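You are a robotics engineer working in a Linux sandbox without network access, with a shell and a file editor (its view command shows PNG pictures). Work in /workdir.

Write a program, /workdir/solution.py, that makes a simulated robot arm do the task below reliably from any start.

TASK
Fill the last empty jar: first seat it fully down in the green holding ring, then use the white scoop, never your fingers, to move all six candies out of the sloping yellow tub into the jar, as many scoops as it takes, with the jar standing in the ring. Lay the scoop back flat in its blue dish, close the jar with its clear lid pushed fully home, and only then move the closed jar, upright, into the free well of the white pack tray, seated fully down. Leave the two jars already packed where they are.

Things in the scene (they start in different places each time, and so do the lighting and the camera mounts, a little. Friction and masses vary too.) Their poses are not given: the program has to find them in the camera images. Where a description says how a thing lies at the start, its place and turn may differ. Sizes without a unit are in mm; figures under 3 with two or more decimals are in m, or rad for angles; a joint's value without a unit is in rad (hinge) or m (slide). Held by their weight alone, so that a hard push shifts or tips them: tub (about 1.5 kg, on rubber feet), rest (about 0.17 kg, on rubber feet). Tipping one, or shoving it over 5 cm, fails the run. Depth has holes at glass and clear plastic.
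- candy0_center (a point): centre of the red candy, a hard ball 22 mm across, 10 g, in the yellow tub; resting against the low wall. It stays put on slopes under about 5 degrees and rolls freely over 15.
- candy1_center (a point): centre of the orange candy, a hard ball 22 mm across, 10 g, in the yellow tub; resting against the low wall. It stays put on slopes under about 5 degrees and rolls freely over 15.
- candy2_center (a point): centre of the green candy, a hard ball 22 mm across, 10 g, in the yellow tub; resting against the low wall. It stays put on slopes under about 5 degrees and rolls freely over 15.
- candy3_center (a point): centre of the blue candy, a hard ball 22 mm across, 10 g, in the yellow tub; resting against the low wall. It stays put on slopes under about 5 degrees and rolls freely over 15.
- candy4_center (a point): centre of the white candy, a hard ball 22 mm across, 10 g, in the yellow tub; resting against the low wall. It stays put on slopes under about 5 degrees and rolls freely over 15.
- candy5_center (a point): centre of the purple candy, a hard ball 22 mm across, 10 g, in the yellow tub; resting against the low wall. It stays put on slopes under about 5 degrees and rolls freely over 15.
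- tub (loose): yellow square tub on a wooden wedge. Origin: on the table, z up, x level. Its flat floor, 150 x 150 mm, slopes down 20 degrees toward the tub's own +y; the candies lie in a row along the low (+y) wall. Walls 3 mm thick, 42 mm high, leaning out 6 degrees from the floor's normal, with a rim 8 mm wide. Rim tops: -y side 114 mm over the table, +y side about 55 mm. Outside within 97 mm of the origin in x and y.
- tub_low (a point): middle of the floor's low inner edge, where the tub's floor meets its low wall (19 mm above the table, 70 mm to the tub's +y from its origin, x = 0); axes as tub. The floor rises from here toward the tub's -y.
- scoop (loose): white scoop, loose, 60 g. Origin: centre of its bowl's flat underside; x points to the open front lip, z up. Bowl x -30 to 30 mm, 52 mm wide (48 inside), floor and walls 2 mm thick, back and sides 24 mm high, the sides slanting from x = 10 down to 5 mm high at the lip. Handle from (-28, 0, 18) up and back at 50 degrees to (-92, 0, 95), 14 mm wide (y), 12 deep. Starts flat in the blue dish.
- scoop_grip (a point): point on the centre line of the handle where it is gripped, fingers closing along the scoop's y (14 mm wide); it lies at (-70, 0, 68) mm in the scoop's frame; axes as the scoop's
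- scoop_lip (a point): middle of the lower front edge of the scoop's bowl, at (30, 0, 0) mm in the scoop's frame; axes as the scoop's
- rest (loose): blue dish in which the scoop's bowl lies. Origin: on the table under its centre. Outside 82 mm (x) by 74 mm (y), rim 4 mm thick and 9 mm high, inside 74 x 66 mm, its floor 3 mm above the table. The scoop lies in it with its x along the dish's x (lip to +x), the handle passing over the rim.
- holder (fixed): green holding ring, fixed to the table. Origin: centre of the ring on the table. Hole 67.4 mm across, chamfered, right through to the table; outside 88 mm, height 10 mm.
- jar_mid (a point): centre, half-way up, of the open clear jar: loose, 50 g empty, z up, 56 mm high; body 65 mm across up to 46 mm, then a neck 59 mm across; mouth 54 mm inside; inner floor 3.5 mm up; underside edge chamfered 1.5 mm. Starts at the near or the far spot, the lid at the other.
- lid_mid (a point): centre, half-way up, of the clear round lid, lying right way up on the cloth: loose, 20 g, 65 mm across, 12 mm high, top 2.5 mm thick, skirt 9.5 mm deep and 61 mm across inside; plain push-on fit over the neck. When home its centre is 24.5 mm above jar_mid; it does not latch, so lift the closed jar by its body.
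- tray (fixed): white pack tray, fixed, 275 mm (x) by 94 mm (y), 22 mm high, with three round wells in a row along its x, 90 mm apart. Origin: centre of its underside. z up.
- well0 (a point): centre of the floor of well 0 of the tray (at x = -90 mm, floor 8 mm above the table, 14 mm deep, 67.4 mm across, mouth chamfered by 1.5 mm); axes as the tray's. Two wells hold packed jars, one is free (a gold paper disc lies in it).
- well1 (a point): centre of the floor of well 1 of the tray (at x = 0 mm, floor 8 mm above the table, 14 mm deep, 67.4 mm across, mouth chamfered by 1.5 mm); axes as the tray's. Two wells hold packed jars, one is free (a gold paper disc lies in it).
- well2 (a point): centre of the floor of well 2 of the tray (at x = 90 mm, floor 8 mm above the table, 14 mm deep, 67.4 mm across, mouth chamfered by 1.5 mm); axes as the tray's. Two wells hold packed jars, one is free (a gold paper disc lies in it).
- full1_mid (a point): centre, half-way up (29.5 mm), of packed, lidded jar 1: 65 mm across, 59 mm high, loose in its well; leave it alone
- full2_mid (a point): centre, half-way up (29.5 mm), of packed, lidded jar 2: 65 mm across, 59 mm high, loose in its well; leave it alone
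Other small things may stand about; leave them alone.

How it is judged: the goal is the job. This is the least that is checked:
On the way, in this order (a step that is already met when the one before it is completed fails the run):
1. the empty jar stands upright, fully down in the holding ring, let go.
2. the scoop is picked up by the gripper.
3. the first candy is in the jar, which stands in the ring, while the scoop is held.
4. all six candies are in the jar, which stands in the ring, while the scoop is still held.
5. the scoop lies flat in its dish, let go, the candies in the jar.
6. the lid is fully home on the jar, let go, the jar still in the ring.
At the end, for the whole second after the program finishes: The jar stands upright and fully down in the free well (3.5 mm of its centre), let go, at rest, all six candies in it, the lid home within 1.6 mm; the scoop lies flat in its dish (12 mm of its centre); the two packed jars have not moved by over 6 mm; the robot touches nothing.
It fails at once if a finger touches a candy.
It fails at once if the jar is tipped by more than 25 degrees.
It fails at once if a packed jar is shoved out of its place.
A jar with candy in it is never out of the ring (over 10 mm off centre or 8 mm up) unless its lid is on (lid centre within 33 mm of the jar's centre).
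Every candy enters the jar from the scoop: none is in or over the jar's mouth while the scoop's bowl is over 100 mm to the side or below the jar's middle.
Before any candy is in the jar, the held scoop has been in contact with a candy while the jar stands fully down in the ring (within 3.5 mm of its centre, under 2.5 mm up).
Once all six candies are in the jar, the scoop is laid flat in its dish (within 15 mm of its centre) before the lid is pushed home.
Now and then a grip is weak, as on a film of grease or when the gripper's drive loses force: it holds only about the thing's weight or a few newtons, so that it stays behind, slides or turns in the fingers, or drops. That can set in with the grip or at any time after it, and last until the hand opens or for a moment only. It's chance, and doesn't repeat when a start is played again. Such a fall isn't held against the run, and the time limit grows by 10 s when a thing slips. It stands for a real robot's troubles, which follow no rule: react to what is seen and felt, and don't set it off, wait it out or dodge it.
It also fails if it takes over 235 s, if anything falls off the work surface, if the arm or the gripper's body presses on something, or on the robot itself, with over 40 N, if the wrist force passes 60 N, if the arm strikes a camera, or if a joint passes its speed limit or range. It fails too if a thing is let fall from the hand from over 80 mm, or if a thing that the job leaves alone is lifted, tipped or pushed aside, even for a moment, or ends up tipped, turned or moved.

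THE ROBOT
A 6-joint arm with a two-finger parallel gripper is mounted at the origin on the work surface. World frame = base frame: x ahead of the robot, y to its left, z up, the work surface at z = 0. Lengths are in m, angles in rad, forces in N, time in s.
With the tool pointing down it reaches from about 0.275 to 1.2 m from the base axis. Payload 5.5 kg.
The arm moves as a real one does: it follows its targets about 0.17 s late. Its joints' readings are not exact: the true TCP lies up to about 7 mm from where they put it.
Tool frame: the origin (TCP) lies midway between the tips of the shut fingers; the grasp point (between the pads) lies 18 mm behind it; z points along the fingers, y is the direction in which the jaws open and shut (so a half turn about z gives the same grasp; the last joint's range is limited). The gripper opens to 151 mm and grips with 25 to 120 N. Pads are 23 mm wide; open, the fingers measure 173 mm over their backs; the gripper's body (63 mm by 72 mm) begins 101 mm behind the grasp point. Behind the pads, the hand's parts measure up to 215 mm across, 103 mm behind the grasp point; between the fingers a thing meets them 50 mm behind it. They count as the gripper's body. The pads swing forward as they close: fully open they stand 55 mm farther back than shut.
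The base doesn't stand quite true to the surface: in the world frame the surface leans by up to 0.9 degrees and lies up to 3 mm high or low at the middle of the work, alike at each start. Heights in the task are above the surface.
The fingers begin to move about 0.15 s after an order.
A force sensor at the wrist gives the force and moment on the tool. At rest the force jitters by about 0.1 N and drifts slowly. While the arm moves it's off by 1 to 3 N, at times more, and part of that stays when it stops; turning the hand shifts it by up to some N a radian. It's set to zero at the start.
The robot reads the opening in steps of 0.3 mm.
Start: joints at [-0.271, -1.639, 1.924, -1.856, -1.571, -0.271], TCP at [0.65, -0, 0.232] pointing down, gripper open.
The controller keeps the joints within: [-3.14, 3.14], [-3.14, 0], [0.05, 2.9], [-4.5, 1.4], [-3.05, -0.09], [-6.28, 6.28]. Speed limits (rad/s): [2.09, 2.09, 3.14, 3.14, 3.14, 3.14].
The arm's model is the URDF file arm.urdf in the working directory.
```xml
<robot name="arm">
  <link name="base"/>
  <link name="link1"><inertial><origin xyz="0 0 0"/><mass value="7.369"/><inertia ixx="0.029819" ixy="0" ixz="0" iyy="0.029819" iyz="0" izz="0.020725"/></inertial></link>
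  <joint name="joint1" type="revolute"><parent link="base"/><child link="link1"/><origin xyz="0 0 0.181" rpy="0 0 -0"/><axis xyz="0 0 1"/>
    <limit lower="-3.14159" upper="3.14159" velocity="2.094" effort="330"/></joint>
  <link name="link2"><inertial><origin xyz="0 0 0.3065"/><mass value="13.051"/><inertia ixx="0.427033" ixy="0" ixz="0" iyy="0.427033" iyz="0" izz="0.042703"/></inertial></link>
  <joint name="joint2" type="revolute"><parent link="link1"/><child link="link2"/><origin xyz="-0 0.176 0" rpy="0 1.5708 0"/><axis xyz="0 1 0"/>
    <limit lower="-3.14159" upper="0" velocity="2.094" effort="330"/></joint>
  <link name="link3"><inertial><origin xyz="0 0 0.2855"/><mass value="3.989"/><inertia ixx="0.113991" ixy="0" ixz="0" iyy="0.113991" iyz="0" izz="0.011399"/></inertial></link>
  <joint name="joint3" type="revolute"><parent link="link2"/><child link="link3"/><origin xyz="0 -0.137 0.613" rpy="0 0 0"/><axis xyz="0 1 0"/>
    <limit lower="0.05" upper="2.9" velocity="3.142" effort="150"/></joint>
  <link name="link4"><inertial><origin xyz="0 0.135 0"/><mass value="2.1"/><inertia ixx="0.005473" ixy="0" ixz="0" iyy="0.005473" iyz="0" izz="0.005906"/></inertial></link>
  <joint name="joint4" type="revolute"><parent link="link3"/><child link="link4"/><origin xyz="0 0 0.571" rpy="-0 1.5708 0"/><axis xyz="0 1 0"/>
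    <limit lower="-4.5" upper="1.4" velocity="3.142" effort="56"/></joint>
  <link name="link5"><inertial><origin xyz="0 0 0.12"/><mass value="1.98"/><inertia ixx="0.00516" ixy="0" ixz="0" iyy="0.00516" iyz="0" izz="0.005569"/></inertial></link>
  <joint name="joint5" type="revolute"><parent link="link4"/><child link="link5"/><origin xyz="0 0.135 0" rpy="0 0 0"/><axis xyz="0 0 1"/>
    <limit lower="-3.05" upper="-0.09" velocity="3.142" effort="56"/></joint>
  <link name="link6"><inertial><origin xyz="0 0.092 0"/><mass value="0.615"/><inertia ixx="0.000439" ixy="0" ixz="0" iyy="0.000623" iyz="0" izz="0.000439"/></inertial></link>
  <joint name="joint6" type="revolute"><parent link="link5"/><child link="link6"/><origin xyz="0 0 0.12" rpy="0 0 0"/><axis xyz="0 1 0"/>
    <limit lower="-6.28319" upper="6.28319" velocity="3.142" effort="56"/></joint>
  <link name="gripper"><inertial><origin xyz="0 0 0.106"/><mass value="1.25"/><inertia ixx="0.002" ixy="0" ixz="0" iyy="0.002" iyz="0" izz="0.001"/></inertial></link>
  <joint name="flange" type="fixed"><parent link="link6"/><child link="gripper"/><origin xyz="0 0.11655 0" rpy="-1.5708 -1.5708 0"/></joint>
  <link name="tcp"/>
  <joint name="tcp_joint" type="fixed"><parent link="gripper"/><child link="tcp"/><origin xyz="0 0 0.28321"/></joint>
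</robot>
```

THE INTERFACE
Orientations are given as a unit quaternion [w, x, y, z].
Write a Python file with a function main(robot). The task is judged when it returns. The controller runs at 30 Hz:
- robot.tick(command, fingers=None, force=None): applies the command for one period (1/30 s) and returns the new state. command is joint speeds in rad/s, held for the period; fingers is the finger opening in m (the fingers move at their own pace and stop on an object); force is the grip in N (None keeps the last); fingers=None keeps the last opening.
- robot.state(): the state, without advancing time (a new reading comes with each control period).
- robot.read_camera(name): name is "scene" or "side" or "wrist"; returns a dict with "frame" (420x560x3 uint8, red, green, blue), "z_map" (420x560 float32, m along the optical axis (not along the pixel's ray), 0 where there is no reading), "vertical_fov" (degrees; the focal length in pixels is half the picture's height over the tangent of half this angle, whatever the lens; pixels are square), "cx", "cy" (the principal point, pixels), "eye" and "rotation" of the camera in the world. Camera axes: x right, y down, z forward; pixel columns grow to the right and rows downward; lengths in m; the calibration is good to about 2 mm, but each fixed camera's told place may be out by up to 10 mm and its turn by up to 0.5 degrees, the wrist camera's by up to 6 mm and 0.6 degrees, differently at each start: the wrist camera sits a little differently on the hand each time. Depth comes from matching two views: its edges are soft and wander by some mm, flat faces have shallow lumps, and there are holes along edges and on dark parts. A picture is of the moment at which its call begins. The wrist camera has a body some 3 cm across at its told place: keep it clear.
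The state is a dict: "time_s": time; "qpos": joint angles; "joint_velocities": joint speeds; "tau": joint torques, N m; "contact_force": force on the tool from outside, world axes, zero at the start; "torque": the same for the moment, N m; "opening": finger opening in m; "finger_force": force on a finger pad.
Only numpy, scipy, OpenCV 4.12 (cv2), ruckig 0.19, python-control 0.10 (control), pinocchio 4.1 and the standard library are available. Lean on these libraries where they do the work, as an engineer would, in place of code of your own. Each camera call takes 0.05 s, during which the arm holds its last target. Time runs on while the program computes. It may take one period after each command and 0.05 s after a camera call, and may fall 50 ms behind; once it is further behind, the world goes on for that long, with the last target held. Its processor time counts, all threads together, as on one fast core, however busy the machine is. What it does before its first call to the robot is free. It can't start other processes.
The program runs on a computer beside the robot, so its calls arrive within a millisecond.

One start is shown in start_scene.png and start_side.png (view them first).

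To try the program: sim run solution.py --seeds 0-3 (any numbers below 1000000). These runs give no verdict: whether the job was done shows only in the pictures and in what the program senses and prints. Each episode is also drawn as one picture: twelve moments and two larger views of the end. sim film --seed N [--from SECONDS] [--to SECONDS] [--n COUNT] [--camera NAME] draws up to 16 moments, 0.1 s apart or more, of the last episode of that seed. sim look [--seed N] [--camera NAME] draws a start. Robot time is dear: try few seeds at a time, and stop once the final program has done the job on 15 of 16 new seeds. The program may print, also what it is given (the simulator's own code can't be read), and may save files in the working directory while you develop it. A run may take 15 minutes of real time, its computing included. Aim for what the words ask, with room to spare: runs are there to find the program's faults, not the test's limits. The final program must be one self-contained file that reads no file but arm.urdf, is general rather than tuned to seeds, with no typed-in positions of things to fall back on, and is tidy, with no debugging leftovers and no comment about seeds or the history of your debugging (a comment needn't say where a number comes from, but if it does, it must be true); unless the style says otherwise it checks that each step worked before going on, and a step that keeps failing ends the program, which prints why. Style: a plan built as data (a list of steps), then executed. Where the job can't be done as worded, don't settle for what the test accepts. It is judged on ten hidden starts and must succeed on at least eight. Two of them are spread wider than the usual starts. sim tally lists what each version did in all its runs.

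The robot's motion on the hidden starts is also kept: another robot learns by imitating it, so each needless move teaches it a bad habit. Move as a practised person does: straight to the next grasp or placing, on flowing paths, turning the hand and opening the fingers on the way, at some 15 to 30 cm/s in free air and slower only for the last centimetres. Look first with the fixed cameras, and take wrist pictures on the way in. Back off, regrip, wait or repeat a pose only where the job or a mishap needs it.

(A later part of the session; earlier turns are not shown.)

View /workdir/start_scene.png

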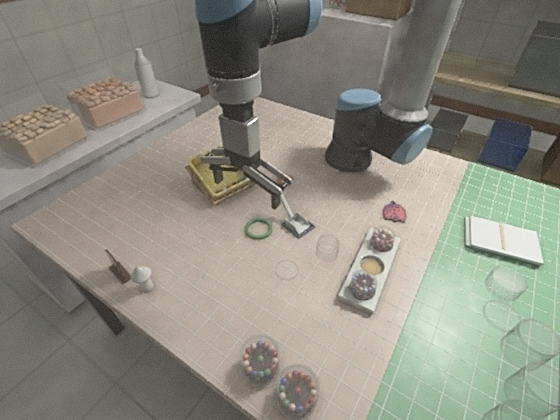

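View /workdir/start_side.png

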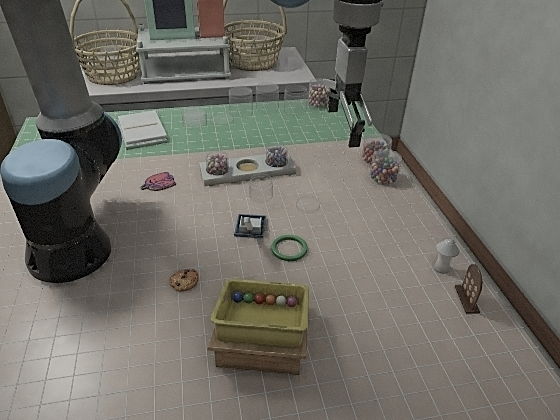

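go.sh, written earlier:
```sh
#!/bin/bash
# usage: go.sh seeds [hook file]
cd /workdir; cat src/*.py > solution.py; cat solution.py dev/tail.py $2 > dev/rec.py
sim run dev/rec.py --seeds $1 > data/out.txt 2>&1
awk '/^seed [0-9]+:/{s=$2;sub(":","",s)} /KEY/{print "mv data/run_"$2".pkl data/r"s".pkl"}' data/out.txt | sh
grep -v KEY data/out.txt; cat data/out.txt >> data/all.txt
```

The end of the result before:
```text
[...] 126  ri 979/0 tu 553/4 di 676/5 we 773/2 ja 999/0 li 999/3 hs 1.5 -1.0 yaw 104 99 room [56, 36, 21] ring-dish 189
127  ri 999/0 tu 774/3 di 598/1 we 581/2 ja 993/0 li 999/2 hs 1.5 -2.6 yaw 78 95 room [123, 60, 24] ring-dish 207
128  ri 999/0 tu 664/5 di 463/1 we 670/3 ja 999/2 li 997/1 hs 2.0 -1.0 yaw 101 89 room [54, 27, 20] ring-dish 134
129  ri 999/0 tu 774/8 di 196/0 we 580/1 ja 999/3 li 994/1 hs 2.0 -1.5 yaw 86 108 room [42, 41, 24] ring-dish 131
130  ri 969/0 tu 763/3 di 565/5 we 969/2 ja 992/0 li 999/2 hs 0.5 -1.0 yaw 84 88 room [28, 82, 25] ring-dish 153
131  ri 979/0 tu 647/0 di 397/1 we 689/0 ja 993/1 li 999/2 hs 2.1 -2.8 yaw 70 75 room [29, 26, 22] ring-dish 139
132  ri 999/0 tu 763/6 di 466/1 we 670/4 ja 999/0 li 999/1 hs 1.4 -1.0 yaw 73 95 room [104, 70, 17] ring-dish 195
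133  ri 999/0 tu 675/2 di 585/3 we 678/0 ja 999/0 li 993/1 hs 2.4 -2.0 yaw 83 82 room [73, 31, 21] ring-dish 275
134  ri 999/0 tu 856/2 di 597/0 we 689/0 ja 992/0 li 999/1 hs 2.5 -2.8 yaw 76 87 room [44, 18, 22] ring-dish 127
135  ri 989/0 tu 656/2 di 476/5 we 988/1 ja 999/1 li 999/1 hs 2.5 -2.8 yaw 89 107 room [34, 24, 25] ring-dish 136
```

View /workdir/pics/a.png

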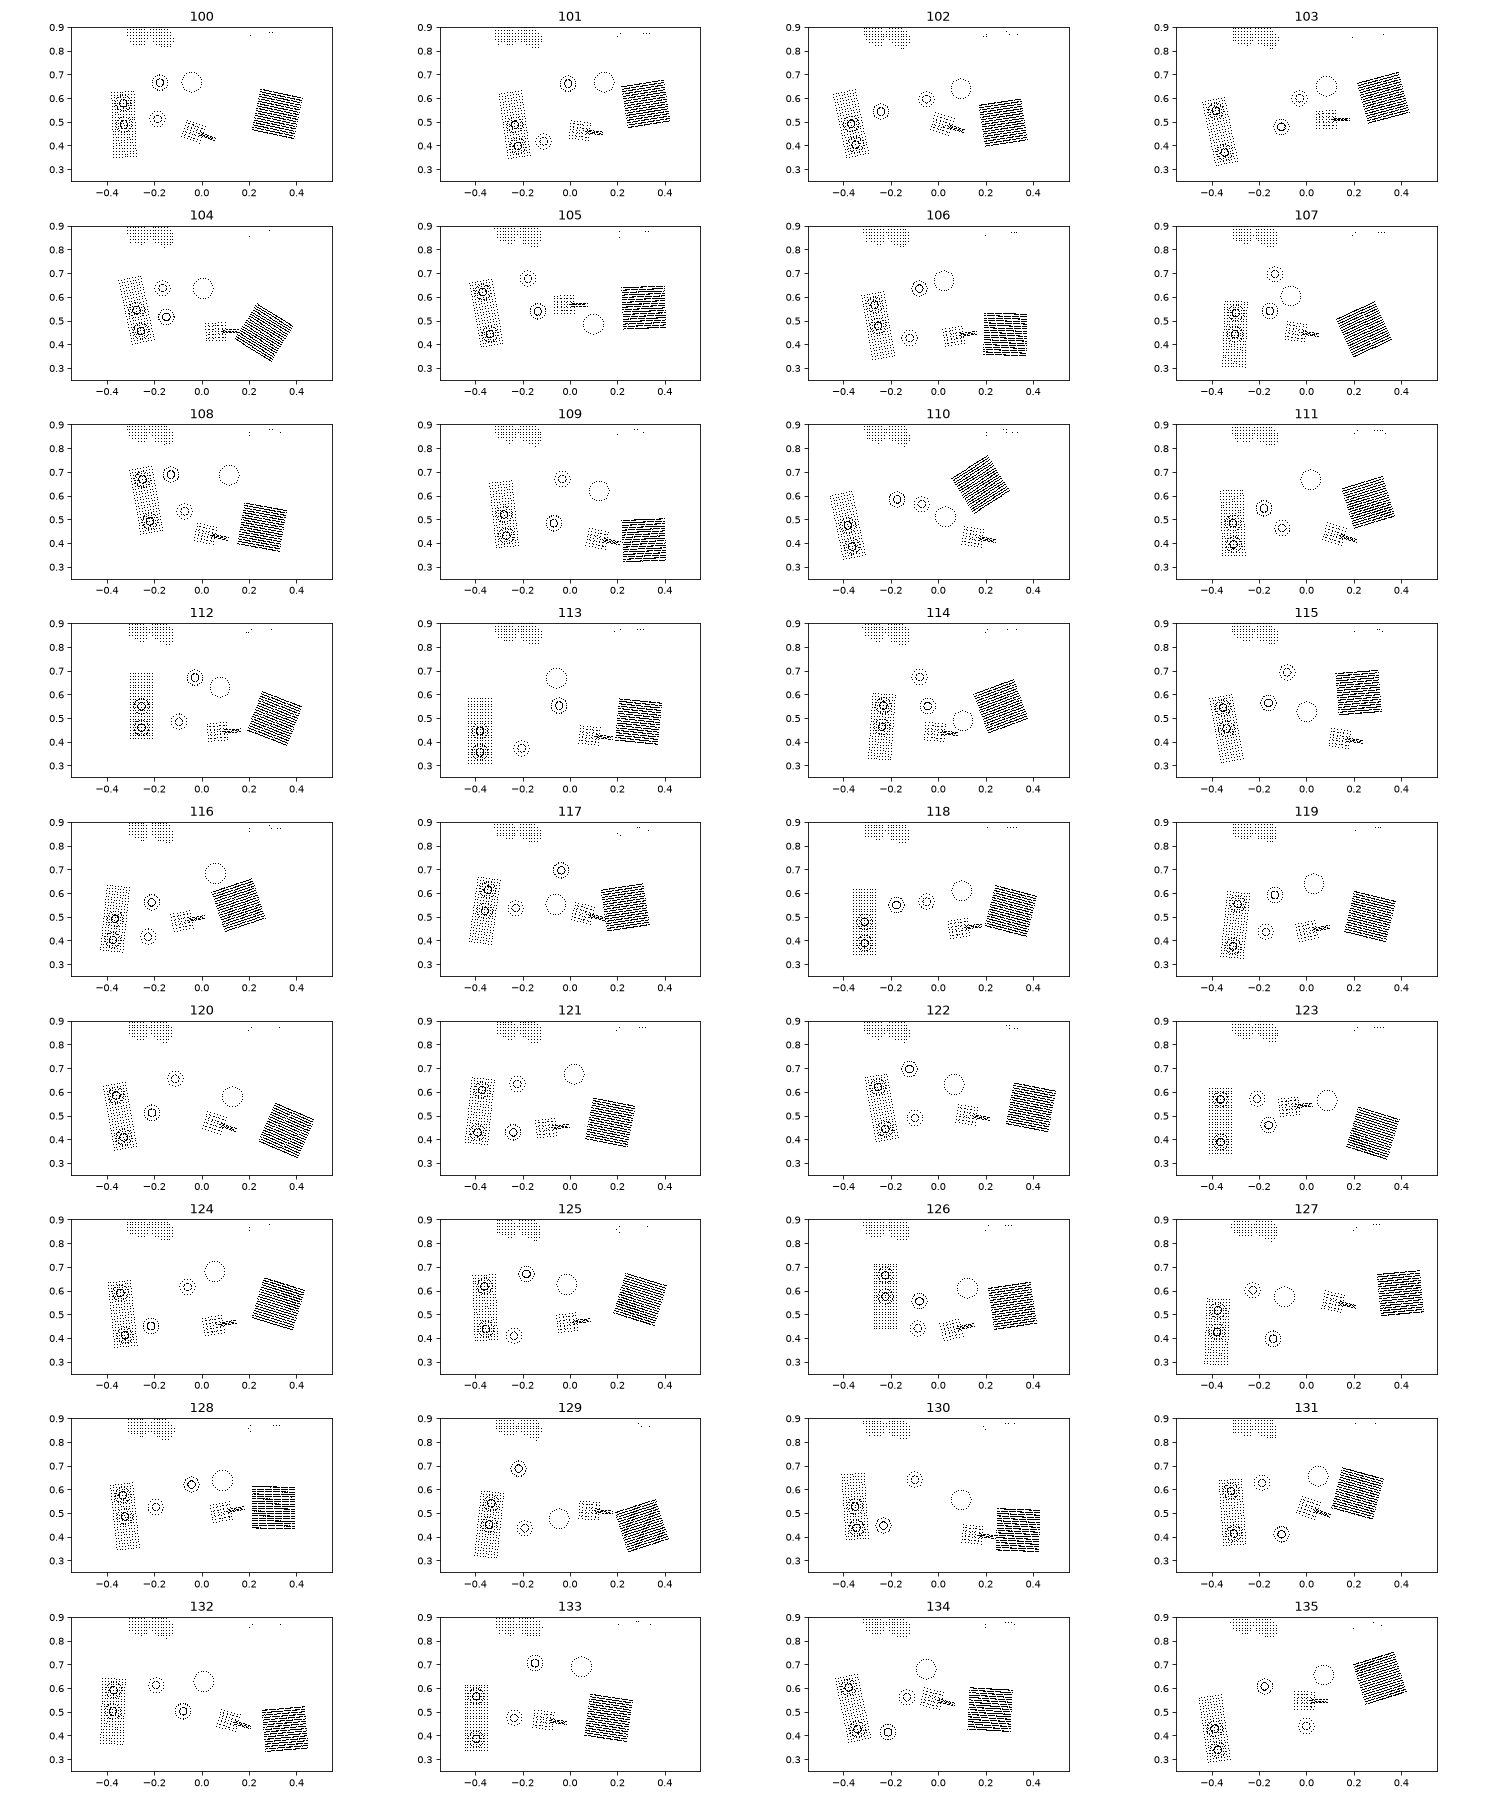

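```bash
cd /workdir && cat dev/go.sh && dev/go.sh 104,117,130,116 2>&1 | tail -60
```

```bash
cd /workdir && cat solution.py | head -760
```

```text
#!/bin/bash
# usage: go.sh seeds [hook file]
cd /workdir; cat src/*.py > solution.py; cat solution.py dev/tail.py $2 > dev/rec.py
sim run dev/rec.py --seeds $1 > data/out.txt 2>&1
awk '/^seed [0-9]+:/{s=$2;sub(":","",s)} /KEY/{print "mv data/run_"$2".pkl data/r"s".pkl"}' data/out.txt | sh
grep -v KEY data/out.txt; cat data/out.txt >> data/all.txt
seed 104: ran (48.06 s, 0.51 s of it while the program computed)
  peaks (forces smoothed over 0.04 s; joint_speed as a share of its limit): {'wrist_N': 8.06, 'joint_speed': 0.65}
  printed:
    The jar is filled, closed and packed.
seed 117: ran (47.72 s, 0.48 s of it while the program computed)
  peaks (forces smoothed over 0.04 s; joint_speed as a share of its limit): {'wrist_N': 8.26, 'joint_speed': 0.54}
  printed:
    scoop the candies into the jar: the grip on the scoop is weak
    The jar is filled, closed and packed.
seed 130: ran (47.43 s, 0.62 s of it while the program computed)
  peaks (forces smoothed over 0.04 s; joint_speed as a share of its limit): {'wrist_N': 7.49, 'joint_speed': 0.46}
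  printed:
    The jar is filled, closed and packed.
seed 116: ran (47.45 s, 0.67 s of it while the program computed)
  peaks (forces smoothed over 0.04 s; joint_speed as a share of its limit): {'wrist_N': 9.46, 'joint_speed': 0.46}
  printed:
    The jar is filled, closed and packed.
seed 104 drawn, picture: /workdir/pics/film_73_104.png
seed 116 drawn, picture: /workdir/pics/film_73_116.png
seed 117 drawn, picture: /workdir/pics/film_73_117.png
seed 130 drawn, picture: /workdir/pics/film_73_130.png
4 run
```

```text
"""Fill the last jar with six candies, close it and pack it.

The job is the list PLAN at the end of this file. Lengths are in m and angles in rad.
Poses are 4x4 matrices in the table frame (the base frame levelled on the work surface).
The hand frame sits at the TCP: z runs up the fingers, x points to the wrist camera's side.
"""
import time
from collections import deque
from contextlib import suppress
from dataclasses import dataclass
from functools import cached_property
from itertools import product
from typing import NamedTuple

import cv2
import numpy as np
import pinocchio as pin
from scipy.interpolate import BPoly
from scipy.ndimage import map_coordinates
from scipy.spatial import KDTree
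from scipy.spatial.transform import Rotation

cv2.setNumThreads(1)

MM = 1e-3
DEG = np.pi / 180
DT = 1 / 30


class StepFailed(Exception):
    """A step did not work; it may be tried again."""


class Slipped(StepFailed):
    """The held thing has moved in the fingers or left them, or is about to."""


class Hopeless(Exception):
    """The job cannot be finished from here."""


# ---------------------------------------------------------------- geometry

def pose(x=0.0, y=0.0, z=0.0, yaw=0.0, pitch=0.0, roll=0.0):
    T = np.eye(4)
    T[:3, :3] = pin.rpy.rpyToMatrix(float(roll), float(pitch), float(yaw))
    T[:3, 3] = x, y, z
    return T


def coords(T, near_yaw=0.0):
    """The arguments of pose() that give T, with the yaw closest to near_yaw."""
    roll, pitch, yaw = pin.rpy.matrixToRpy(T[:3, :3].copy())
    return np.r_[T[:3, 3], near_yaw + wrap(yaw - near_yaw), pitch, roll]


def wrap(angle):
    return (angle + np.pi) % (2 * np.pi) - np.pi


def heading(T):
    return np.arctan2(T[1, 0], T[0, 0])


def facing(T, yaw):
    """T turned about its own z to the given heading."""
    return T @ pose(yaw=yaw - heading(T))


def raised(T, height):
    return pose(z=height) @ T


def tilt(T):
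    return np.arccos(np.clip(T[2, 2], -1, 1))


def turn_size(T):
    return np.linalg.norm(pin.log3(T[:3, :3].copy()))


def apart(A, B):
    """Level distance between two poses."""
    return np.linalg.norm(A[:2, 3] - B[:2, 3])


def moved(T, points):
    return points @ T[:3, :3].T + T[:3, 3]


def unit(v):
    return v / (np.linalg.norm(v, axis=-1, keepdims=True) + 1e-12)


inv = np.linalg.inv


# ---------------------------------------------------------------- shapes (written in mm)

def grid(xs, ys, zs):
    return np.array(list(product(xs, ys, zs)), float) * MM


def circle(radius, z, count=48):
    a = np.linspace(0, 2 * np.pi, count, endpoint=False)
    return np.c_[radius * np.cos(a), radius * np.sin(a), np.full(count, z)] * MM


def turned(*profile, count=48):
    """Points of a body of revolution given as (radius, height) pairs."""
    return np.vstack([circle(radius, z, count) for radius, z in profile])


def patch(corner, u, v, step=4):
    """Rows (point, normal) over a parallelogram; the normal is along u x v."""
    a, b = (np.linspace((0, 0, 0), side, 2 + int(np.linalg.norm(side) / step)) for side in (u, v))
    points = (corner + a[:, None] + b).reshape(-1, 3) * MM
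    return np.c_[points, np.tile(unit(np.cross(u, v)), (len(points), 1))]


def both_sides(*patches):
    """The patches together with their mirror images in y."""
    half = np.vstack(patches)
    return np.vstack([half, half * (1, -1, 1, 1, -1, 1)])


@dataclass(eq=False)
class Shape:
    """What a camera can match of a thing."""
    cue: str                    # the View image that is brighter inside the outline than outside
    hull: np.ndarray = None     # points whose convex hull makes the outline
    edges: np.ndarray = None    # further outline segments, clockwise in the picture
    faces: np.ndarray = None    # surface points with normals, matched to depth
    band: tuple = (-1.0, 1.0)   # the outline is matched only between these heights


# Edges and flat faces of the fully open hand, as measured in wrist pictures.
HAND_EDGES = MM * np.array([
    [(-10.2, 75.5, 60), (-10.2, 75.5, 71)], [(10, 75.5, 56.7), (-8, 75.5, 56.7)],
    [(13.6, 56, 105.2), (13.6, 16, 118.4)], [(13.6, 8.4, 122), (13.6, 8.4, 127)],
    [(17.15, 33.4, 165), (17.15, 33.4, 152)]])
OPEN_HAND = Shape("dark", edges=np.vstack([HAND_EDGES, HAND_EDGES[:, ::-1] * (1, -1, 1)]), faces=both_sides(
    patch((21.1, 28, 140), (0, 62, -20), (0, 0, 8), 1.5), patch((-17.1, 50, 137), (0, 45, -14.8), (0, 0, 6), 1.5),
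    patch((17.15, 1, 142), (0, 8, 0), (0, 0, 20), 1.5), patch((13.6, 18, 119), (0, 50, -16.5), (0, 0, 3), 1.5),
    patch((-6, 75.5, 64), (14, 0, 0), (0, 0, 10), 1.5)))

RING_TOP, JAR_TOP, LID_HOME, WELL_FLOOR, WELL_DEPTH, DISH_FLOOR = MM * np.array([10, 56, 46.5, 8, 14, 3])
RING = Shape("green", turned((43.5, 0), (43.5, 6), (40.5, 10)))
DISC = Shape("gold", circle(27.5, 0.5))
LID = Shape("clear", turned((32.35, 0), (32.35, 10.3), (30.6, 12)))
JAR = Shape("clear", turned((32.4, 1.7), (32.4, 46), (29.4, 56)))
CLOSED_JAR = Shape("clear", turned((32.4, 1.7), (32.35, 56.8), (30.6, 58.5)), band=(WELL_DEPTH, 1.0))
JAR_BODY = Shape("clear", JAR.hull, band=(0.0, 0.04))
JAR_IN_RING = Shape("clear", JAR.hull, band=(RING_TOP, 1.0))
MOUTH = np.roll(circle(27.15, 56), 6, axis=0)[:13]
SEATED_JAR = Shape("clear", JAR.hull, edges=np.stack([MOUTH[:-1], MOUTH[1:]], 1), band=(RING_TOP, 1.0))
DISH = Shape("blue", grid((-41, 41), (-37, 37), (0, 9)))


def pinched(shape, opening):
    """The whole outline of a jar or lid as it shows between the pads, into which its top sinks."""
    hull, half = shape.hull.copy(), opening / 2 + 0.3 * MM
    top = hull[:, 2] > hull[:, 2].max() - 0.03
    hull[top, 1] = hull[top, 1].clip(-half, half)
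    return Shape(shape.cue, hull)


LIP = pose(30 * MM)
GRIP = pose(-70 * MM, 0, 68 * MM)
SCOOP = Shape("white", np.vstack([grid((-30, 10), (-26, 26), (0, 24)), grid((30,), (-26, 26), (0, 4))]),
              edges=MM * np.array([[(-38, -7, 30), (-88, -7, 90)], [(-88, 7, 90), (-38, 7, 30)]]),
              faces=np.vstack([patch((-20, -16, 2), (44, 0, 0), (0, 32, 0), 3),
                               patch((-29.8, -2, 29.5), (0, 4, 0), (-50, 0, 60.1), 2)]))
SCOOP_SKIN = KDTree(both_sides(
    patch((-30, 0, 2), (60, 0, 0), (0, 25, 0), 2), patch((-29, 0, 0), (0, 25, 0), (0, 0, 24), 2),
    patch((-30, 25, 0), (48, 0, 0), (0, 0, 24), 2), patch((-32.6, 6, 14.1), (-64, 0, 77), (9.2, 0, 7.7), 2),
    patch((-23.4, 0, 21.9), (-64, 0, 77), (0, 6, 0), 2), patch((-32.6, 0, 14.1), (-64, 0, 77), (0, 6, 0), 2))[:, :3])

# The tub's frame has x toward its low wall; FLOOR is the middle of the floor's low edge, x down the slope.
SLOPE = 20 * DEG
WALL_LEAN = np.tan(6 * DEG)
FLOOR = pose(70 * MM, 0, 19 * MM, pitch=SLOPE)


def tub_shape():
    corners = grid((-150.4, 0.4), (-75.4, 75.4), (39, 42))
    rim = (corners[:, None] + circle(12, 0, 16)).reshape(-1, 3)
    lean = 22 * WALL_LEAN
    faces = both_sides(patch((-135, 4, 0), (100, 0, 0), (0, 60, 0), 9),
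                       patch((-135, 75 + 12 * WALL_LEAN, 12), (105, 0, 0), (0, lean, 22), 7),
                       patch((26 * WALL_LEAN, 2, 26), (10 * WALL_LEAN, 0, 10), (0, 60, 0), 5))
    return Shape("yellow", moved(FLOOR, np.vstack([rim, grid((-150, 0), (-75, 75), (0,))])),
                 faces=np.c_[moved(FLOOR, faces[:, :3]), faces[:, 3:] @ FLOOR[:3, :3].T])


TUB = tub_shape()

# Rough point models for keeping clear.
HANDLE = np.linspace((-28, 0, 18), (-92, 0, 95), 12) * MM
UP_HANDLE = unit(HANDLE[-1] - HANDLE[0])
JAR_BULK = turned((32.5, 0), (32.5, 15), (32.5, 30), (32.5, 45), (32.5, 58), (16, 58), (16, 0), count=20)
BULK = {
    "jar": JAR_BULK,
    "lid": turned((32.5, 0), (32.5, 12), (16, 6), count=16),
    "ring": turned((42, 10), count=24),
    "dish": grid(np.linspace(-41, 41, 7), np.linspace(-37, 37, 7), (9,)),
    "scoop": np.vstack([grid((-30, -10, 10), (-26, -9, 9, 26), (0, 24)), grid((30,), (-26, -9, 9, 26), (0,)),
                        *(HANDLE + corner for corner in MM * np.array([(-5, 6, -4), (-5, -6, -4), (5, 0, 4)]))]),
    "tub": moved(FLOOR, grid(np.linspace(-162, 12, 18), np.linspace(-87, 87, 18), (0, 14, 28, 42))),
    "tray": grid(np.linspace(-137, 137, 24), np.linspace(-47, 47, 9), (22,)),
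    "packed1": JAR_BULK,
    "packed2": JAR_BULK,
}


def pad_rise(opening):
    """How far the finger tips stand behind the TCP: they swing on 80 mm links."""
    return 0.08 - np.sqrt(0.08 ** 2 - (opening / 2 + 0.7 * MM) ** 2)


def hand_bulk(opening):
    """Points on the fingers, their links and the lower body of the hand."""
    y, z = opening / 2 / MM, pad_rise(opening) / MM
    profile = [(11, y, z), (11, y + 11, z), (12, y + 14, z + 40), (21, y + 33, z + 62), (32, 40, 150)]
    side = np.vstack([np.linspace(a, b, 5) for a, b in zip(profile, profile[1:])]) * MM
    return np.vstack([side * (i, j, 1) for i in (-1, 0, 1) for j in (-1, 1)])


# ---------------------------------------------------------------- seeing

class View:
    """One picture, with the pose of its camera."""

    def __init__(self, shot, camera):
        self.rgb = shot["frame"].astype(np.float32)
        self.depth = shot["z_map"]
        self.focal = len(self.depth) / 2 / np.tan(shot["vertical_fov"] * DEG / 2)
        self.centre = np.array([shot["cx"], shot["cy"]])
        self.camera = camera

    @property
    def eye(self):
        return self.camera[:3, 3]

    def project(self, points):
        local = (points - self.eye) @ self.camera[:3, :3]
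        return local[..., :2] / np.maximum(local[..., 2:], 0.01) * self.focal + self.centre

    def rays(self, pixels):
        """Directions through the pixels, scaled to unit depth."""
        return (pixels - self.centre) / self.focal @ self.camera[:3, :2].T + self.camera[:3, 2]

    @staticmethod
    def sample(image, pixels, outside=0.0, order=0):
        return map_coordinates(image, (pixels[..., 1], pixels[..., 0]), order=order, cval=outside)

    def points(self, mask=True, stride=1):
        """The measured points at the masked pixels."""
        v, u = np.nonzero((mask & (self.depth > 0))[::stride, ::stride])
        v, u = v * stride, u * stride
        return self.eye + self.rays(np.c_[u, v]) * self.depth[v, u, None]

    @cached_property
    def ground(self):
        """The frame whose xy plane is the work surface as this picture shows it."""
        p = self.points(stride=5)
        p = p[(abs(p[:, 2]) < 0.03) & (np.hypot(p[:, 0], p[:, 1]) < REACH[1])]
        A = np.c_[p[:, :2], np.ones(len(p))]
        plane = np.array([0, 0, np.median(p[:, 2])])
        for _ in range(6):
            error = abs(p[:, 2] - A @ plane)
            keep = error < 3 * np.median(error)
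            plane = np.linalg.lstsq(A[keep], p[keep, 2], rcond=None)[0]
        return pose(z=plane[2], pitch=-plane[0], roll=plane[1])

    def shift(self, correction):
        """Move the camera, and with it all that it shows."""
        self.camera, self.ground = correction @ self.camera, correction @ self.ground
        return self

    def standing(self, T, height=0.0):
        """T set upright at a height over the work surface."""
        local = inv(self.ground) @ T
        return self.ground @ pose(*local[:2, 3], height, heading(local))

    def blobs(self, mask, height, sizes):
        """Upright poses on the work surface under the mask's blobs, taken to lie at a height.

        Only blobs within reach count, whose area is that of a square with a side within sizes.
        """
        _, _, stats, centres = cv2.connectedComponentsWithStats(mask.astype(np.uint8))
        rays, normal = self.rays(centres[1:]), self.ground[:3, 2]
        depth = (height + (self.ground[:3, 3] - self.eye) @ normal) / (rays @ normal)
        spots = self.eye + rays * depth[:, None]
        size = np.sqrt(stats[1:, cv2.CC_STAT_AREA]) * depth / self.focal
        return [self.standing(pose(*p)) for p in spots[(size > sizes[0]) & (size < sizes[1]) & in_reach(spots)]]

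    def share(self, weights):
        """A mix of red, green and blue as a share of the brightness."""
        soft = self.soft
        return cv2.transform(soft, np.float32([weights])) / cv2.transform(soft, np.float32([[1, 1, 1, 15]]) / 3)

    @cached_property
    def soft(self):
        return cv2.GaussianBlur(self.rgb, (0, 0), 0.7)

    @cached_property
    def dark(self):
        return -np.sqrt(self.soft[..., 1] / 64)

    @cached_property
    def white(self):
        return self.rgb[..., 2] / 128

    @cached_property
    def green(self):
        return self.share((-1, 1, 0))

    @cached_property
    def blue(self):
        return self.share((-1, 0, 1))

    @cached_property
    def yellow(self):
        return self.share((-1, 2, -1))

    @cached_property
    def gold(self):
        """Red over blue, left out behind clear things."""
        excess = (self.soft[..., 0] - self.soft[..., 2]) / self.soft[::8, ::8].mean()
        return np.where(self.glass > 0, np.float32(np.nan), excess)

    @cached_property
    def clear(self):
        return (self.depth == 0).astype(np.float32)

    @cached_property
    def glass(self):
        """Depth holes too broad to be edge or speckle holes."""
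        holes = cv2.morphologyEx(self.clear, cv2.MORPH_CLOSE, np.ones((3, 3)))
        return cv2.morphologyEx(holes, cv2.MORPH_OPEN, np.ones((5, 5)))


REACH = (0.25, 1.0)


def in_reach(points):
    distance = np.hypot(points[:, 0], points[:, 1])
    return (distance > REACH[0]) & (distance < REACH[1]) & (points[:, 0] > 0)


class Match(NamedTuple):
    pose: np.ndarray
    outline: float  # share of the shape's outline that was found where the pose puts it
    surface: float  # the same for its faces, or again for the outline if it has none

    @property
    def score(self):
        return np.sqrt(self.outline * self.surface)


def outline_samples(view, shape, T):
    """Points along the shape's outline, their pixels, and the outline's direction in the picture."""
    segments = [] if shape.edges is None else [shape.edges]
    if shape.hull is not None:
        corners = shape.hull[cv2.convexHull(view.project(moved(T, shape.hull)).astype(np.float32),
                                            returnPoints=False).ravel()]
        segments.append(np.stack([corners, np.roll(corners, -1, 0)], 1))
    segments = np.vstack(segments)
    along = np.diff(view.project(moved(T, segments)), axis=1)[:, 0]
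    run = np.r_[0, np.cumsum(np.linalg.norm(along, axis=1))]
    part, index = np.modf(np.interp((np.arange(160) + 0.5) / 160 * run[-1], run, np.arange(len(run))))
    index = index.astype(int)
    local = segments[index, 0] + part[:, None] * (segments[index, 1] - segments[index, 0])
    shown = (local[:, 2] > shape.band[0]) & (local[:, 2] < shape.band[1])
    points = moved(T, local[shown])
    return points, view.project(points), unit(along[index[shown]])


def outline_errors(view, shape, T, reach):
    """Outline points, and their normals and distances to the edges that the picture shows near them."""
    points, pixels, along = outline_samples(view, shape, T)
    outward = along[:, ::-1] * (1, -1)
< truncated lines 384-446 >
... other in kept):
            kept.append(T)
    return kept


def best_of(fits, what, least=0.4):
    best = max(fits, key=lambda fit: fit.outline + fit.surface, default=None)
    if best is None or best.outline < least:
        raise StepFailed(f"the {what} is not to be seen")
    return best.pose


def find_ring(views):
    spots = distinct(T for view in views for T in view.blobs(view.green > 0.06, RING_TOP, (0.025, 0.075)))
    return best_of((agree(views, RING, T, (X, Y)) for T in spots), "ring")


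def find_tub(views):
    guesses = []
    for view in views:
        mask = cv2.morphologyEx(np.uint8(view.yellow > 0.2) & (view.blue < -0.25), cv2.MORPH_OPEN, np.ones((3, 3)))
        points = view.points(mask > 0, 2)
        for T in view.blobs(mask, 0.07, (0.09, 0.25)):
            near = points[np.linalg.norm(points[:, :2] - T[:2, 3], axis=1) < 0.14]
            rise = np.linalg.lstsq(near[:, :2] - near[:, :2].mean(0), near[:, 2], rcond=None)[0]
            guess = view.standing(pose(*near.mean(0), np.arctan2(-rise[1], -rise[0])))
            guesses.append(match(view, TUB, guess, (X, Y, YAW), 0.04).pose)
    return best_of((agree(views, TUB, T, (X, Y, YAW)) for T in guesses), "tub")


def find_dish(views):
    fits = []
    for view in views:
        mask = cv2.morphologyEx(np.uint8(view.blue > 0.03), cv2.MORPH_CLOSE, np.ones((9, 9))) * (view.glass == 0)
        for T in view.blobs(mask, 0.005, (0.025, 0.11)):
            fits.append(max((match(view, DISH, T @ pose(yaw=yaw), (X, Y, YAW), 0.02) for yaw in (0, 45 * DEG)),
                            key=lambda fit: fit.outline))
    spots = distinct(fit.pose for fit in sorted(fits, key=lambda fit: -fit.outline))[:3]
    return best_of((agree(views, DISH, T, (X, Y, YAW)) for T in spots), "dish")


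def handle_support(views, scoop):
    """How well depth bears out a scoop's handle: readings on it count for it, readings beyond it against."""
    support = 0.0
    for view in views:
        points = moved(scoop, HANDLE[4:])
        nearest = cv2.erode(np.where(view.depth > 0, view.depth, np.float32(9)), np.ones((9, 9)))
        beyond = view.sample(nearest, view.project(points)) - (points - view.eye) @ view.camera[:3, 2]
        support += np.mean(abs(beyond) < 0.025) - np.mean(beyond > 0.04)
    return support


def find_tray(views):
    """The free well, the tray and its two packed jars, by name."""
    options = []
    spots = distinct(T for view in views for T in view.blobs(
        cv2.erode(np.uint8(view.blue < -0.27) & (view.glass == 0), np.ones((3, 3))), WELL_FLOOR, (0.012, 0.06)))
    for spot in spots:
        disc = agree(views, DISC, spot, (X, Y), WELL_FLOOR)
        yaws = np.arange(-180, 180, 2) * DEG
        along = np.c_[np.cos(yaws), np.sin(yaws), 0 * yaws]
        for steps in np.array([(0.09, 0.18), (-0.09, 0.09)]):
            jars = disc.pose[:3, 3] + along[:, None, None] * steps[:, None, None] + turned((28, 25), (28, 52), count=8)
            holes = np.mean([view.sample(view.glass, view.project(jars)) for view in views], axis=(0, 3))
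            i = np.argmax(holes.prod(1))
            options.append((holes[i].min() * disc.outline, facing(disc.pose, yaws[i]), steps))
    score, well, steps = max(options, key=lambda option: option[0], default=(0, None, None))
    if score < 0.12:
        raise StepFailed("the free well is not to be seen")
    return {"well": well, "tray": well @ pose(steps.sum() / 3, 0, -WELL_FLOOR),
            "packed1": well @ pose(steps[0]), "packed2": well @ pose(steps[1])}


def find_clear(views, shape, what, near, taken):
    """The clear thing of this shape that stands closest to a pose, away from the taken places."""
    spots = distinct(T for view in views for T in view.blobs(view.glass, shape.hull[:, 2].max() / 2, (0.03, 0.1)))
    for spot in sorted(spots + [near], key=lambda T: apart(T, near))[:8]:
        if all(apart(spot, T) > 0.04 for T in taken):
            fit = agree(views, shape, spot, (X, Y))
            if fit.outline > 0.85 and all(apart(fit.pose, T) > 0.04 for T in taken):
                return fit.pose
    raise StepFailed(f"the {what} is not to be seen")


def find_clutter(views, known):
    """Places that all the views show as filled, by clear or opaque things other than the known ones."""
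    cells = np.mgrid[0:REACH[1]:0.012, -REACH[1]:REACH[1]:0.012, 0.01:0.02].reshape(3, -1).T
    cells, layers = moved(views[0].ground, cells[in_reach(cells)]), []
    for _ in range(6):
        cells = cells + (0, 0, 0.02)
        for view in views:
            pixels = view.project(cells)
            behind = (cells - view.eye) @ view.camera[:3, 2] - view.sample(view.depth, pixels)
            cells = cells[(view.sample(view.glass, pixels) > 0) | (abs(behind - 0.01) < 0.02)]
        cells = cells[known.query(cells)[0] > 0.05]
        layers.append(cells)
    return np.vstack(layers)


def find_scoop(view, hand, known):
    """The scoop, lying any way up: its skin is fitted to the white points that nothing else explains."""
    white = (view.blue > np.median(view.blue) + 0.05) & (view.blue < 0.06) & (abs(view.yellow) < 0.16)
    white = cv2.morphologyEx(np.uint8(white & (view.white > 0.5 * np.median(view.white))), cv2.MORPH_OPEN,
                             np.ones((4, 4)))
    points = view.points(white > 0, 2)
    points = points[(moved(inv(view.ground), points)[:, 2] > 1.5 * MM) & (moved(inv(hand), points)[:, 2] < -0.02)]
    points = points[(known.query(points)[0] > 0.02) & (np.linalg.norm(points[:, :2] - view.eye[:2], axis=1) < 0.25)]
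    if len(points) < 60:
        raise StepFailed("the scoop is not to be seen")
    core = points[KDTree(points).query_ball_point(points, 0.03, return_length=True).argmax()]
    points = points[np.linalg.norm(points - core, axis=1) < 0.14]
    points = points[::1 + len(points) // 150]
    options = []
    for yaw, pitch, roll in product(range(0, 360, 45), (-45, 20), range(0, 360, 90)):
        T = pose(*points.mean(0), yaw * DEG, pitch * DEG, roll * DEG) @ pose(*-SCOOP_SKIN.data.mean(0))
        for _ in range(20):
            distance, index = SCOOP_SKIN.query(moved(inv(T), points))
            keep = distance <= np.quantile(distance, 0.9)
            seen, skin = points[keep], SCOOP_SKIN.data[index[keep]]
            T[:3, :3] = Rotation.align_vectors(seen - seen.mean(0), skin - skin.mean(0))[0].as_matrix()
            T[:3, 3] = seen.mean(0) - T[:3, :3] @ skin.mean(0)
        options.append((np.minimum(distance, 0.008).mean(), T))
    options.sort(key=lambda option: option[0])
    best = max((match(view, SCOOP, T, ANY_WAY) for _, T in options[:8]), key=lambda fit: fit.score)
    if best.score > 0.6:
        return best.pose
    if options[0][0] > 0.003:
        raise StepFailed("the scoop is not to be seen")
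    return options[0][1]


def find_candies(view, floor, xs, ys, known=None):
    """The (x, y) of the candies that lie on the plane z = 0 of a frame, within the given ranges."""
    window = np.zeros(view.depth.shape, np.uint8)
    box = view.project(moved(floor, np.array(list(product(xs, ys, (0.011, 0.022))))))
    cv2.fillConvexPoly(window, cv2.convexHull(box.round().astype(np.int32)), 1)
    p = moved(inv(floor), view.points(window > 0))
    caps = p[np.all((p > (xs[0], ys[0], 0.017)) & (p < (xs[1], ys[1], 0.027)), axis=1)]
    caps = caps[:, :2] if known is None else caps[known.query(moved(floor, caps))[0] > 0.011, :2]
    least = 70e-6 * (view.focal / np.linalg.norm(floor[:3, 3] - view.eye)) ** 2
    centres = []
    while len(caps) > least:
        crowd = KDTree(caps).query_ball_point(caps, 0.008, return_length=True)
        if crowd.max() < least:
            break
        centre = caps[crowd.argmax()]
        for _ in range(3):
            centre = caps[np.linalg.norm(caps - centre, axis=1) < 0.011].mean(0)
        centres.append(centre)
        caps = caps[np.linalg.norm(caps - centre, axis=1) > 0.013]
    return np.reshape(centres, (-1, 2))


def count_spilt(view, jar, known):
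    """Candies on the table round the jar: bumps of a candy's height with nothing as high beside them."""
    table = view.standing(jar)
    count = 0
    for x, y in find_candies(view, table, (-0.13, 0.13), (-0.13, 0.13), known):
        pixels = view.project(moved(table @ pose(x, y), circle(18, 11, 16)))
        rim = view.eye + view.rays(pixels) * view.sample(view.depth, pixels)[:, None]
        count += np.hypot(x, y) > 0.045 and np.mean(moved(inv(table), rim)[:, 2] < 0.012) > 0.85
    return count


# ---------------------------------------------------------------- moving

FAST, LIFT, NEAR, SLOW = 0.27, 0.15, 0.10, 0.04  # speeds in m/s
TOOL_TO_HAND = pose(roll=np.pi)
SENSOR = np.array([0, 0, 0.4])  # the point in the hand frame about which the wrist moment is given


class Arm:
    """Streams the hand along a queue of poses through a smoothing filter, and works the fingers."""

    WINDOW = np.hanning(13)[1:-1] / np.hanning(13).sum()
    LEAD = 0.08  # the joint targets run this many seconds ahead, against the arm's lag
    BUMP_OPEN, BUMP_GRIPPING = 14.0, 32.0  # forces in N that end a move

    def __init__(self, robot):
        self.model = pin.buildModelFromUrdf("arm.urdf")
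        self.data = self.model.createData()
        self.tcp = self.model.getFrameId("tcp")
        self.robot = robot
        self.state = robot.state()
        self.joints = self.sent = np.array(self.state["qpos"])
        self.queue = deque()
        self.recent = deque([coords(self.pose)] * len(self.WINDOW), len(self.WINDOW))
        self.fingers = self.squeeze = self.held_width = None
        self.grip_doubtful = False  # whether the grip has been weak since the thing was last sighted
        self.bump = self.BUMP_OPEN
        self.wrenches = deque([np.zeros(6)], 6)
        self.bias = np.zeros(6)
        self.ticked = time.process_time()

    def hand_at(self, joints):
        pin.framesForwardKinematics(self.model, self.data, joints)
        return self.data.oMf[self.tcp].homogeneous @ TOOL_TO_HAND

    @property
    def pose(self):
        return self.hand_at(np.array(self.state["qpos"]))

    @property
    def aim(self):
        """The smoothed pose that the hand is following."""
        return pose(*self.WINDOW @ np.array(self.recent))

    @property
    def front(self):
        """The pose from which a new path sets out."""
        return pose(*self.recent[-1])

    @property
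    def force(self):
        return (self.wrenches[-1] - self.bias)[:3]

    @property
    def moment(self):
        return (self.wrenches[-1] - self.bias)[3:]

    @property
    def grip_weak(self):
        return self.state["finger_force"] < 0.5 * self.squeeze

    def tare(self):
        self.bias = np.median(self.wrenches, axis=0)

    def tick(self):
        self.recent.append(self.queue.popleft() if self.queue else self.recent[-1])
        goal, joints = self.aim @ TOOL_TO_HAND, self.joints
        for _ in range(3):
            error = pin.log6(pin.SE3(inv(self.hand_at(joints) @ TOOL_TO_HAND) @ goal)).vector
            joints = joints + np.linalg.solve(pin.computeFrameJacobian(self.model, self.data, joints, self.tcp), error)
        speeds = (joints + self.LEAD / DT * (joints - self.joints) - self.sent) / DT
        speeds /= max(1.0, np.max(abs(speeds) / (0.8 * self.model.velocityLimit)))
        self.joints, self.sent = joints, self.sent + speeds * DT
        self.state = self.robot.tick(speeds, fingers=self.fingers, force=self.squeeze)
        self.ticked = time.process_time()
        before = np.linalg.norm(self.force)
        self.wrenches.append(np.r_[self.state["contact_force"], self.state["torque"]])
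        if np.linalg.norm(self.force) > self.bump >= before:
            self.halt(pose(*unit(self.force) * 2 * MM) @ self.pose)
            raise StepFailed("the hand bumped into something")
        if self.held_width is not None and self.state["opening"] < self.held_width - 10 * MM:
            self.held_width = None
            raise Slipped("it slipped out of the fingers")
        self.grip_doubtful = self.held_width is not None and (self.grip_doubtful or self.grip_weak)

    def keep_moving(self):
        """Called between computations, so that they do not hold up a move under way."""
        if time.process_time() - self.ticked > 0.6 * DT:
            self.tick()

    def plan(self, *vias):
        """Replace what is left of the path by straight legs through (pose, speed) pairs."""
        points, times = [self.recent[-1]], [0.0]
        for T, speed in vias:
            points.append(coords(T, points[-1][3]))
            step = points[-1] - points[-2]
            times.append(times[-1] + max(np.linalg.norm(step[:3]) / speed,
                                         np.linalg.norm(step[3:]) / (0.45 + 3.5 * speed), 1e-6))
        beats = np.arange(DT, times[-1] + DT, DT)
        self.queue = deque(np.stack([np.interp(beats, times, column) for column in np.transpose(points)], 1))

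    def follow(self, *vias, leave=0, each=None):
        """Move through the vias; return, still moving, once no more than leave ticks are queued."""
        self.plan(*vias)
        while len(self.queue) > leave:
            self.tick()
            if each:
                each()

    def settle(self, within=0.5 * MM):
        for _ in range(30):
            if np.linalg.norm((self.pose - self.front)[:3, 3]) < within:
                return
            self.tick()

    def wait(self, seconds):
        for _ in range(round(seconds / DT)):
            self.tick()

    def nudge(self, offset):
        """Shift the hand and its whole path at once."""
        step = np.r_[offset, 0, 0, 0]
        self.queue = deque(point + step for point in self.queue)
        self.recent.extend([point + step for point in self.recent])

    def heighten(self, height):
        """Lift what is left of the path, gradually."""
        self.queue = deque(point + np.eye(6)[Z] * min(height, i * NEAR * DT) for i, point in enumerate(self.queue, 1))

    def halt(self, T):
        self.queue.clear()
        self.recent.extend([coords(T, self.recent[-1][3])] * len(self.WINDOW))

    def stop(self):
        """Break off a move, braking within a few ticks."""
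        step = self.WINDOW[1:] @ np.diff(self.recent, axis=0)
        self.halt(self.aim)
        for share in (0.75, 0.5, 0.25):
            self.recent.extend([point + share * step for point in self.recent])
            self.tick()
        self.settle(2 * MM)

    def give_way(self, axes=(1, 1, 1), allowed=3.0):
        """Yield a little to whatever force exceeds the allowed one."""
        force = self.force * axes
        self.nudge(unit(force) * np.clip(np.linalg.norm(force) - allowed, 0, 25) * 0.015 * MM)

    def grasp(self, width, squeeze):
        """Close on a thing of known width, gently over the last millimetres."""
        self.squeeze, self.bump = squeeze, self.BUMP_GRIPPING
        self.fingers = width + 4 * MM
        self.wait((self.state["opening"] - self.fingers) / 0.16)
```

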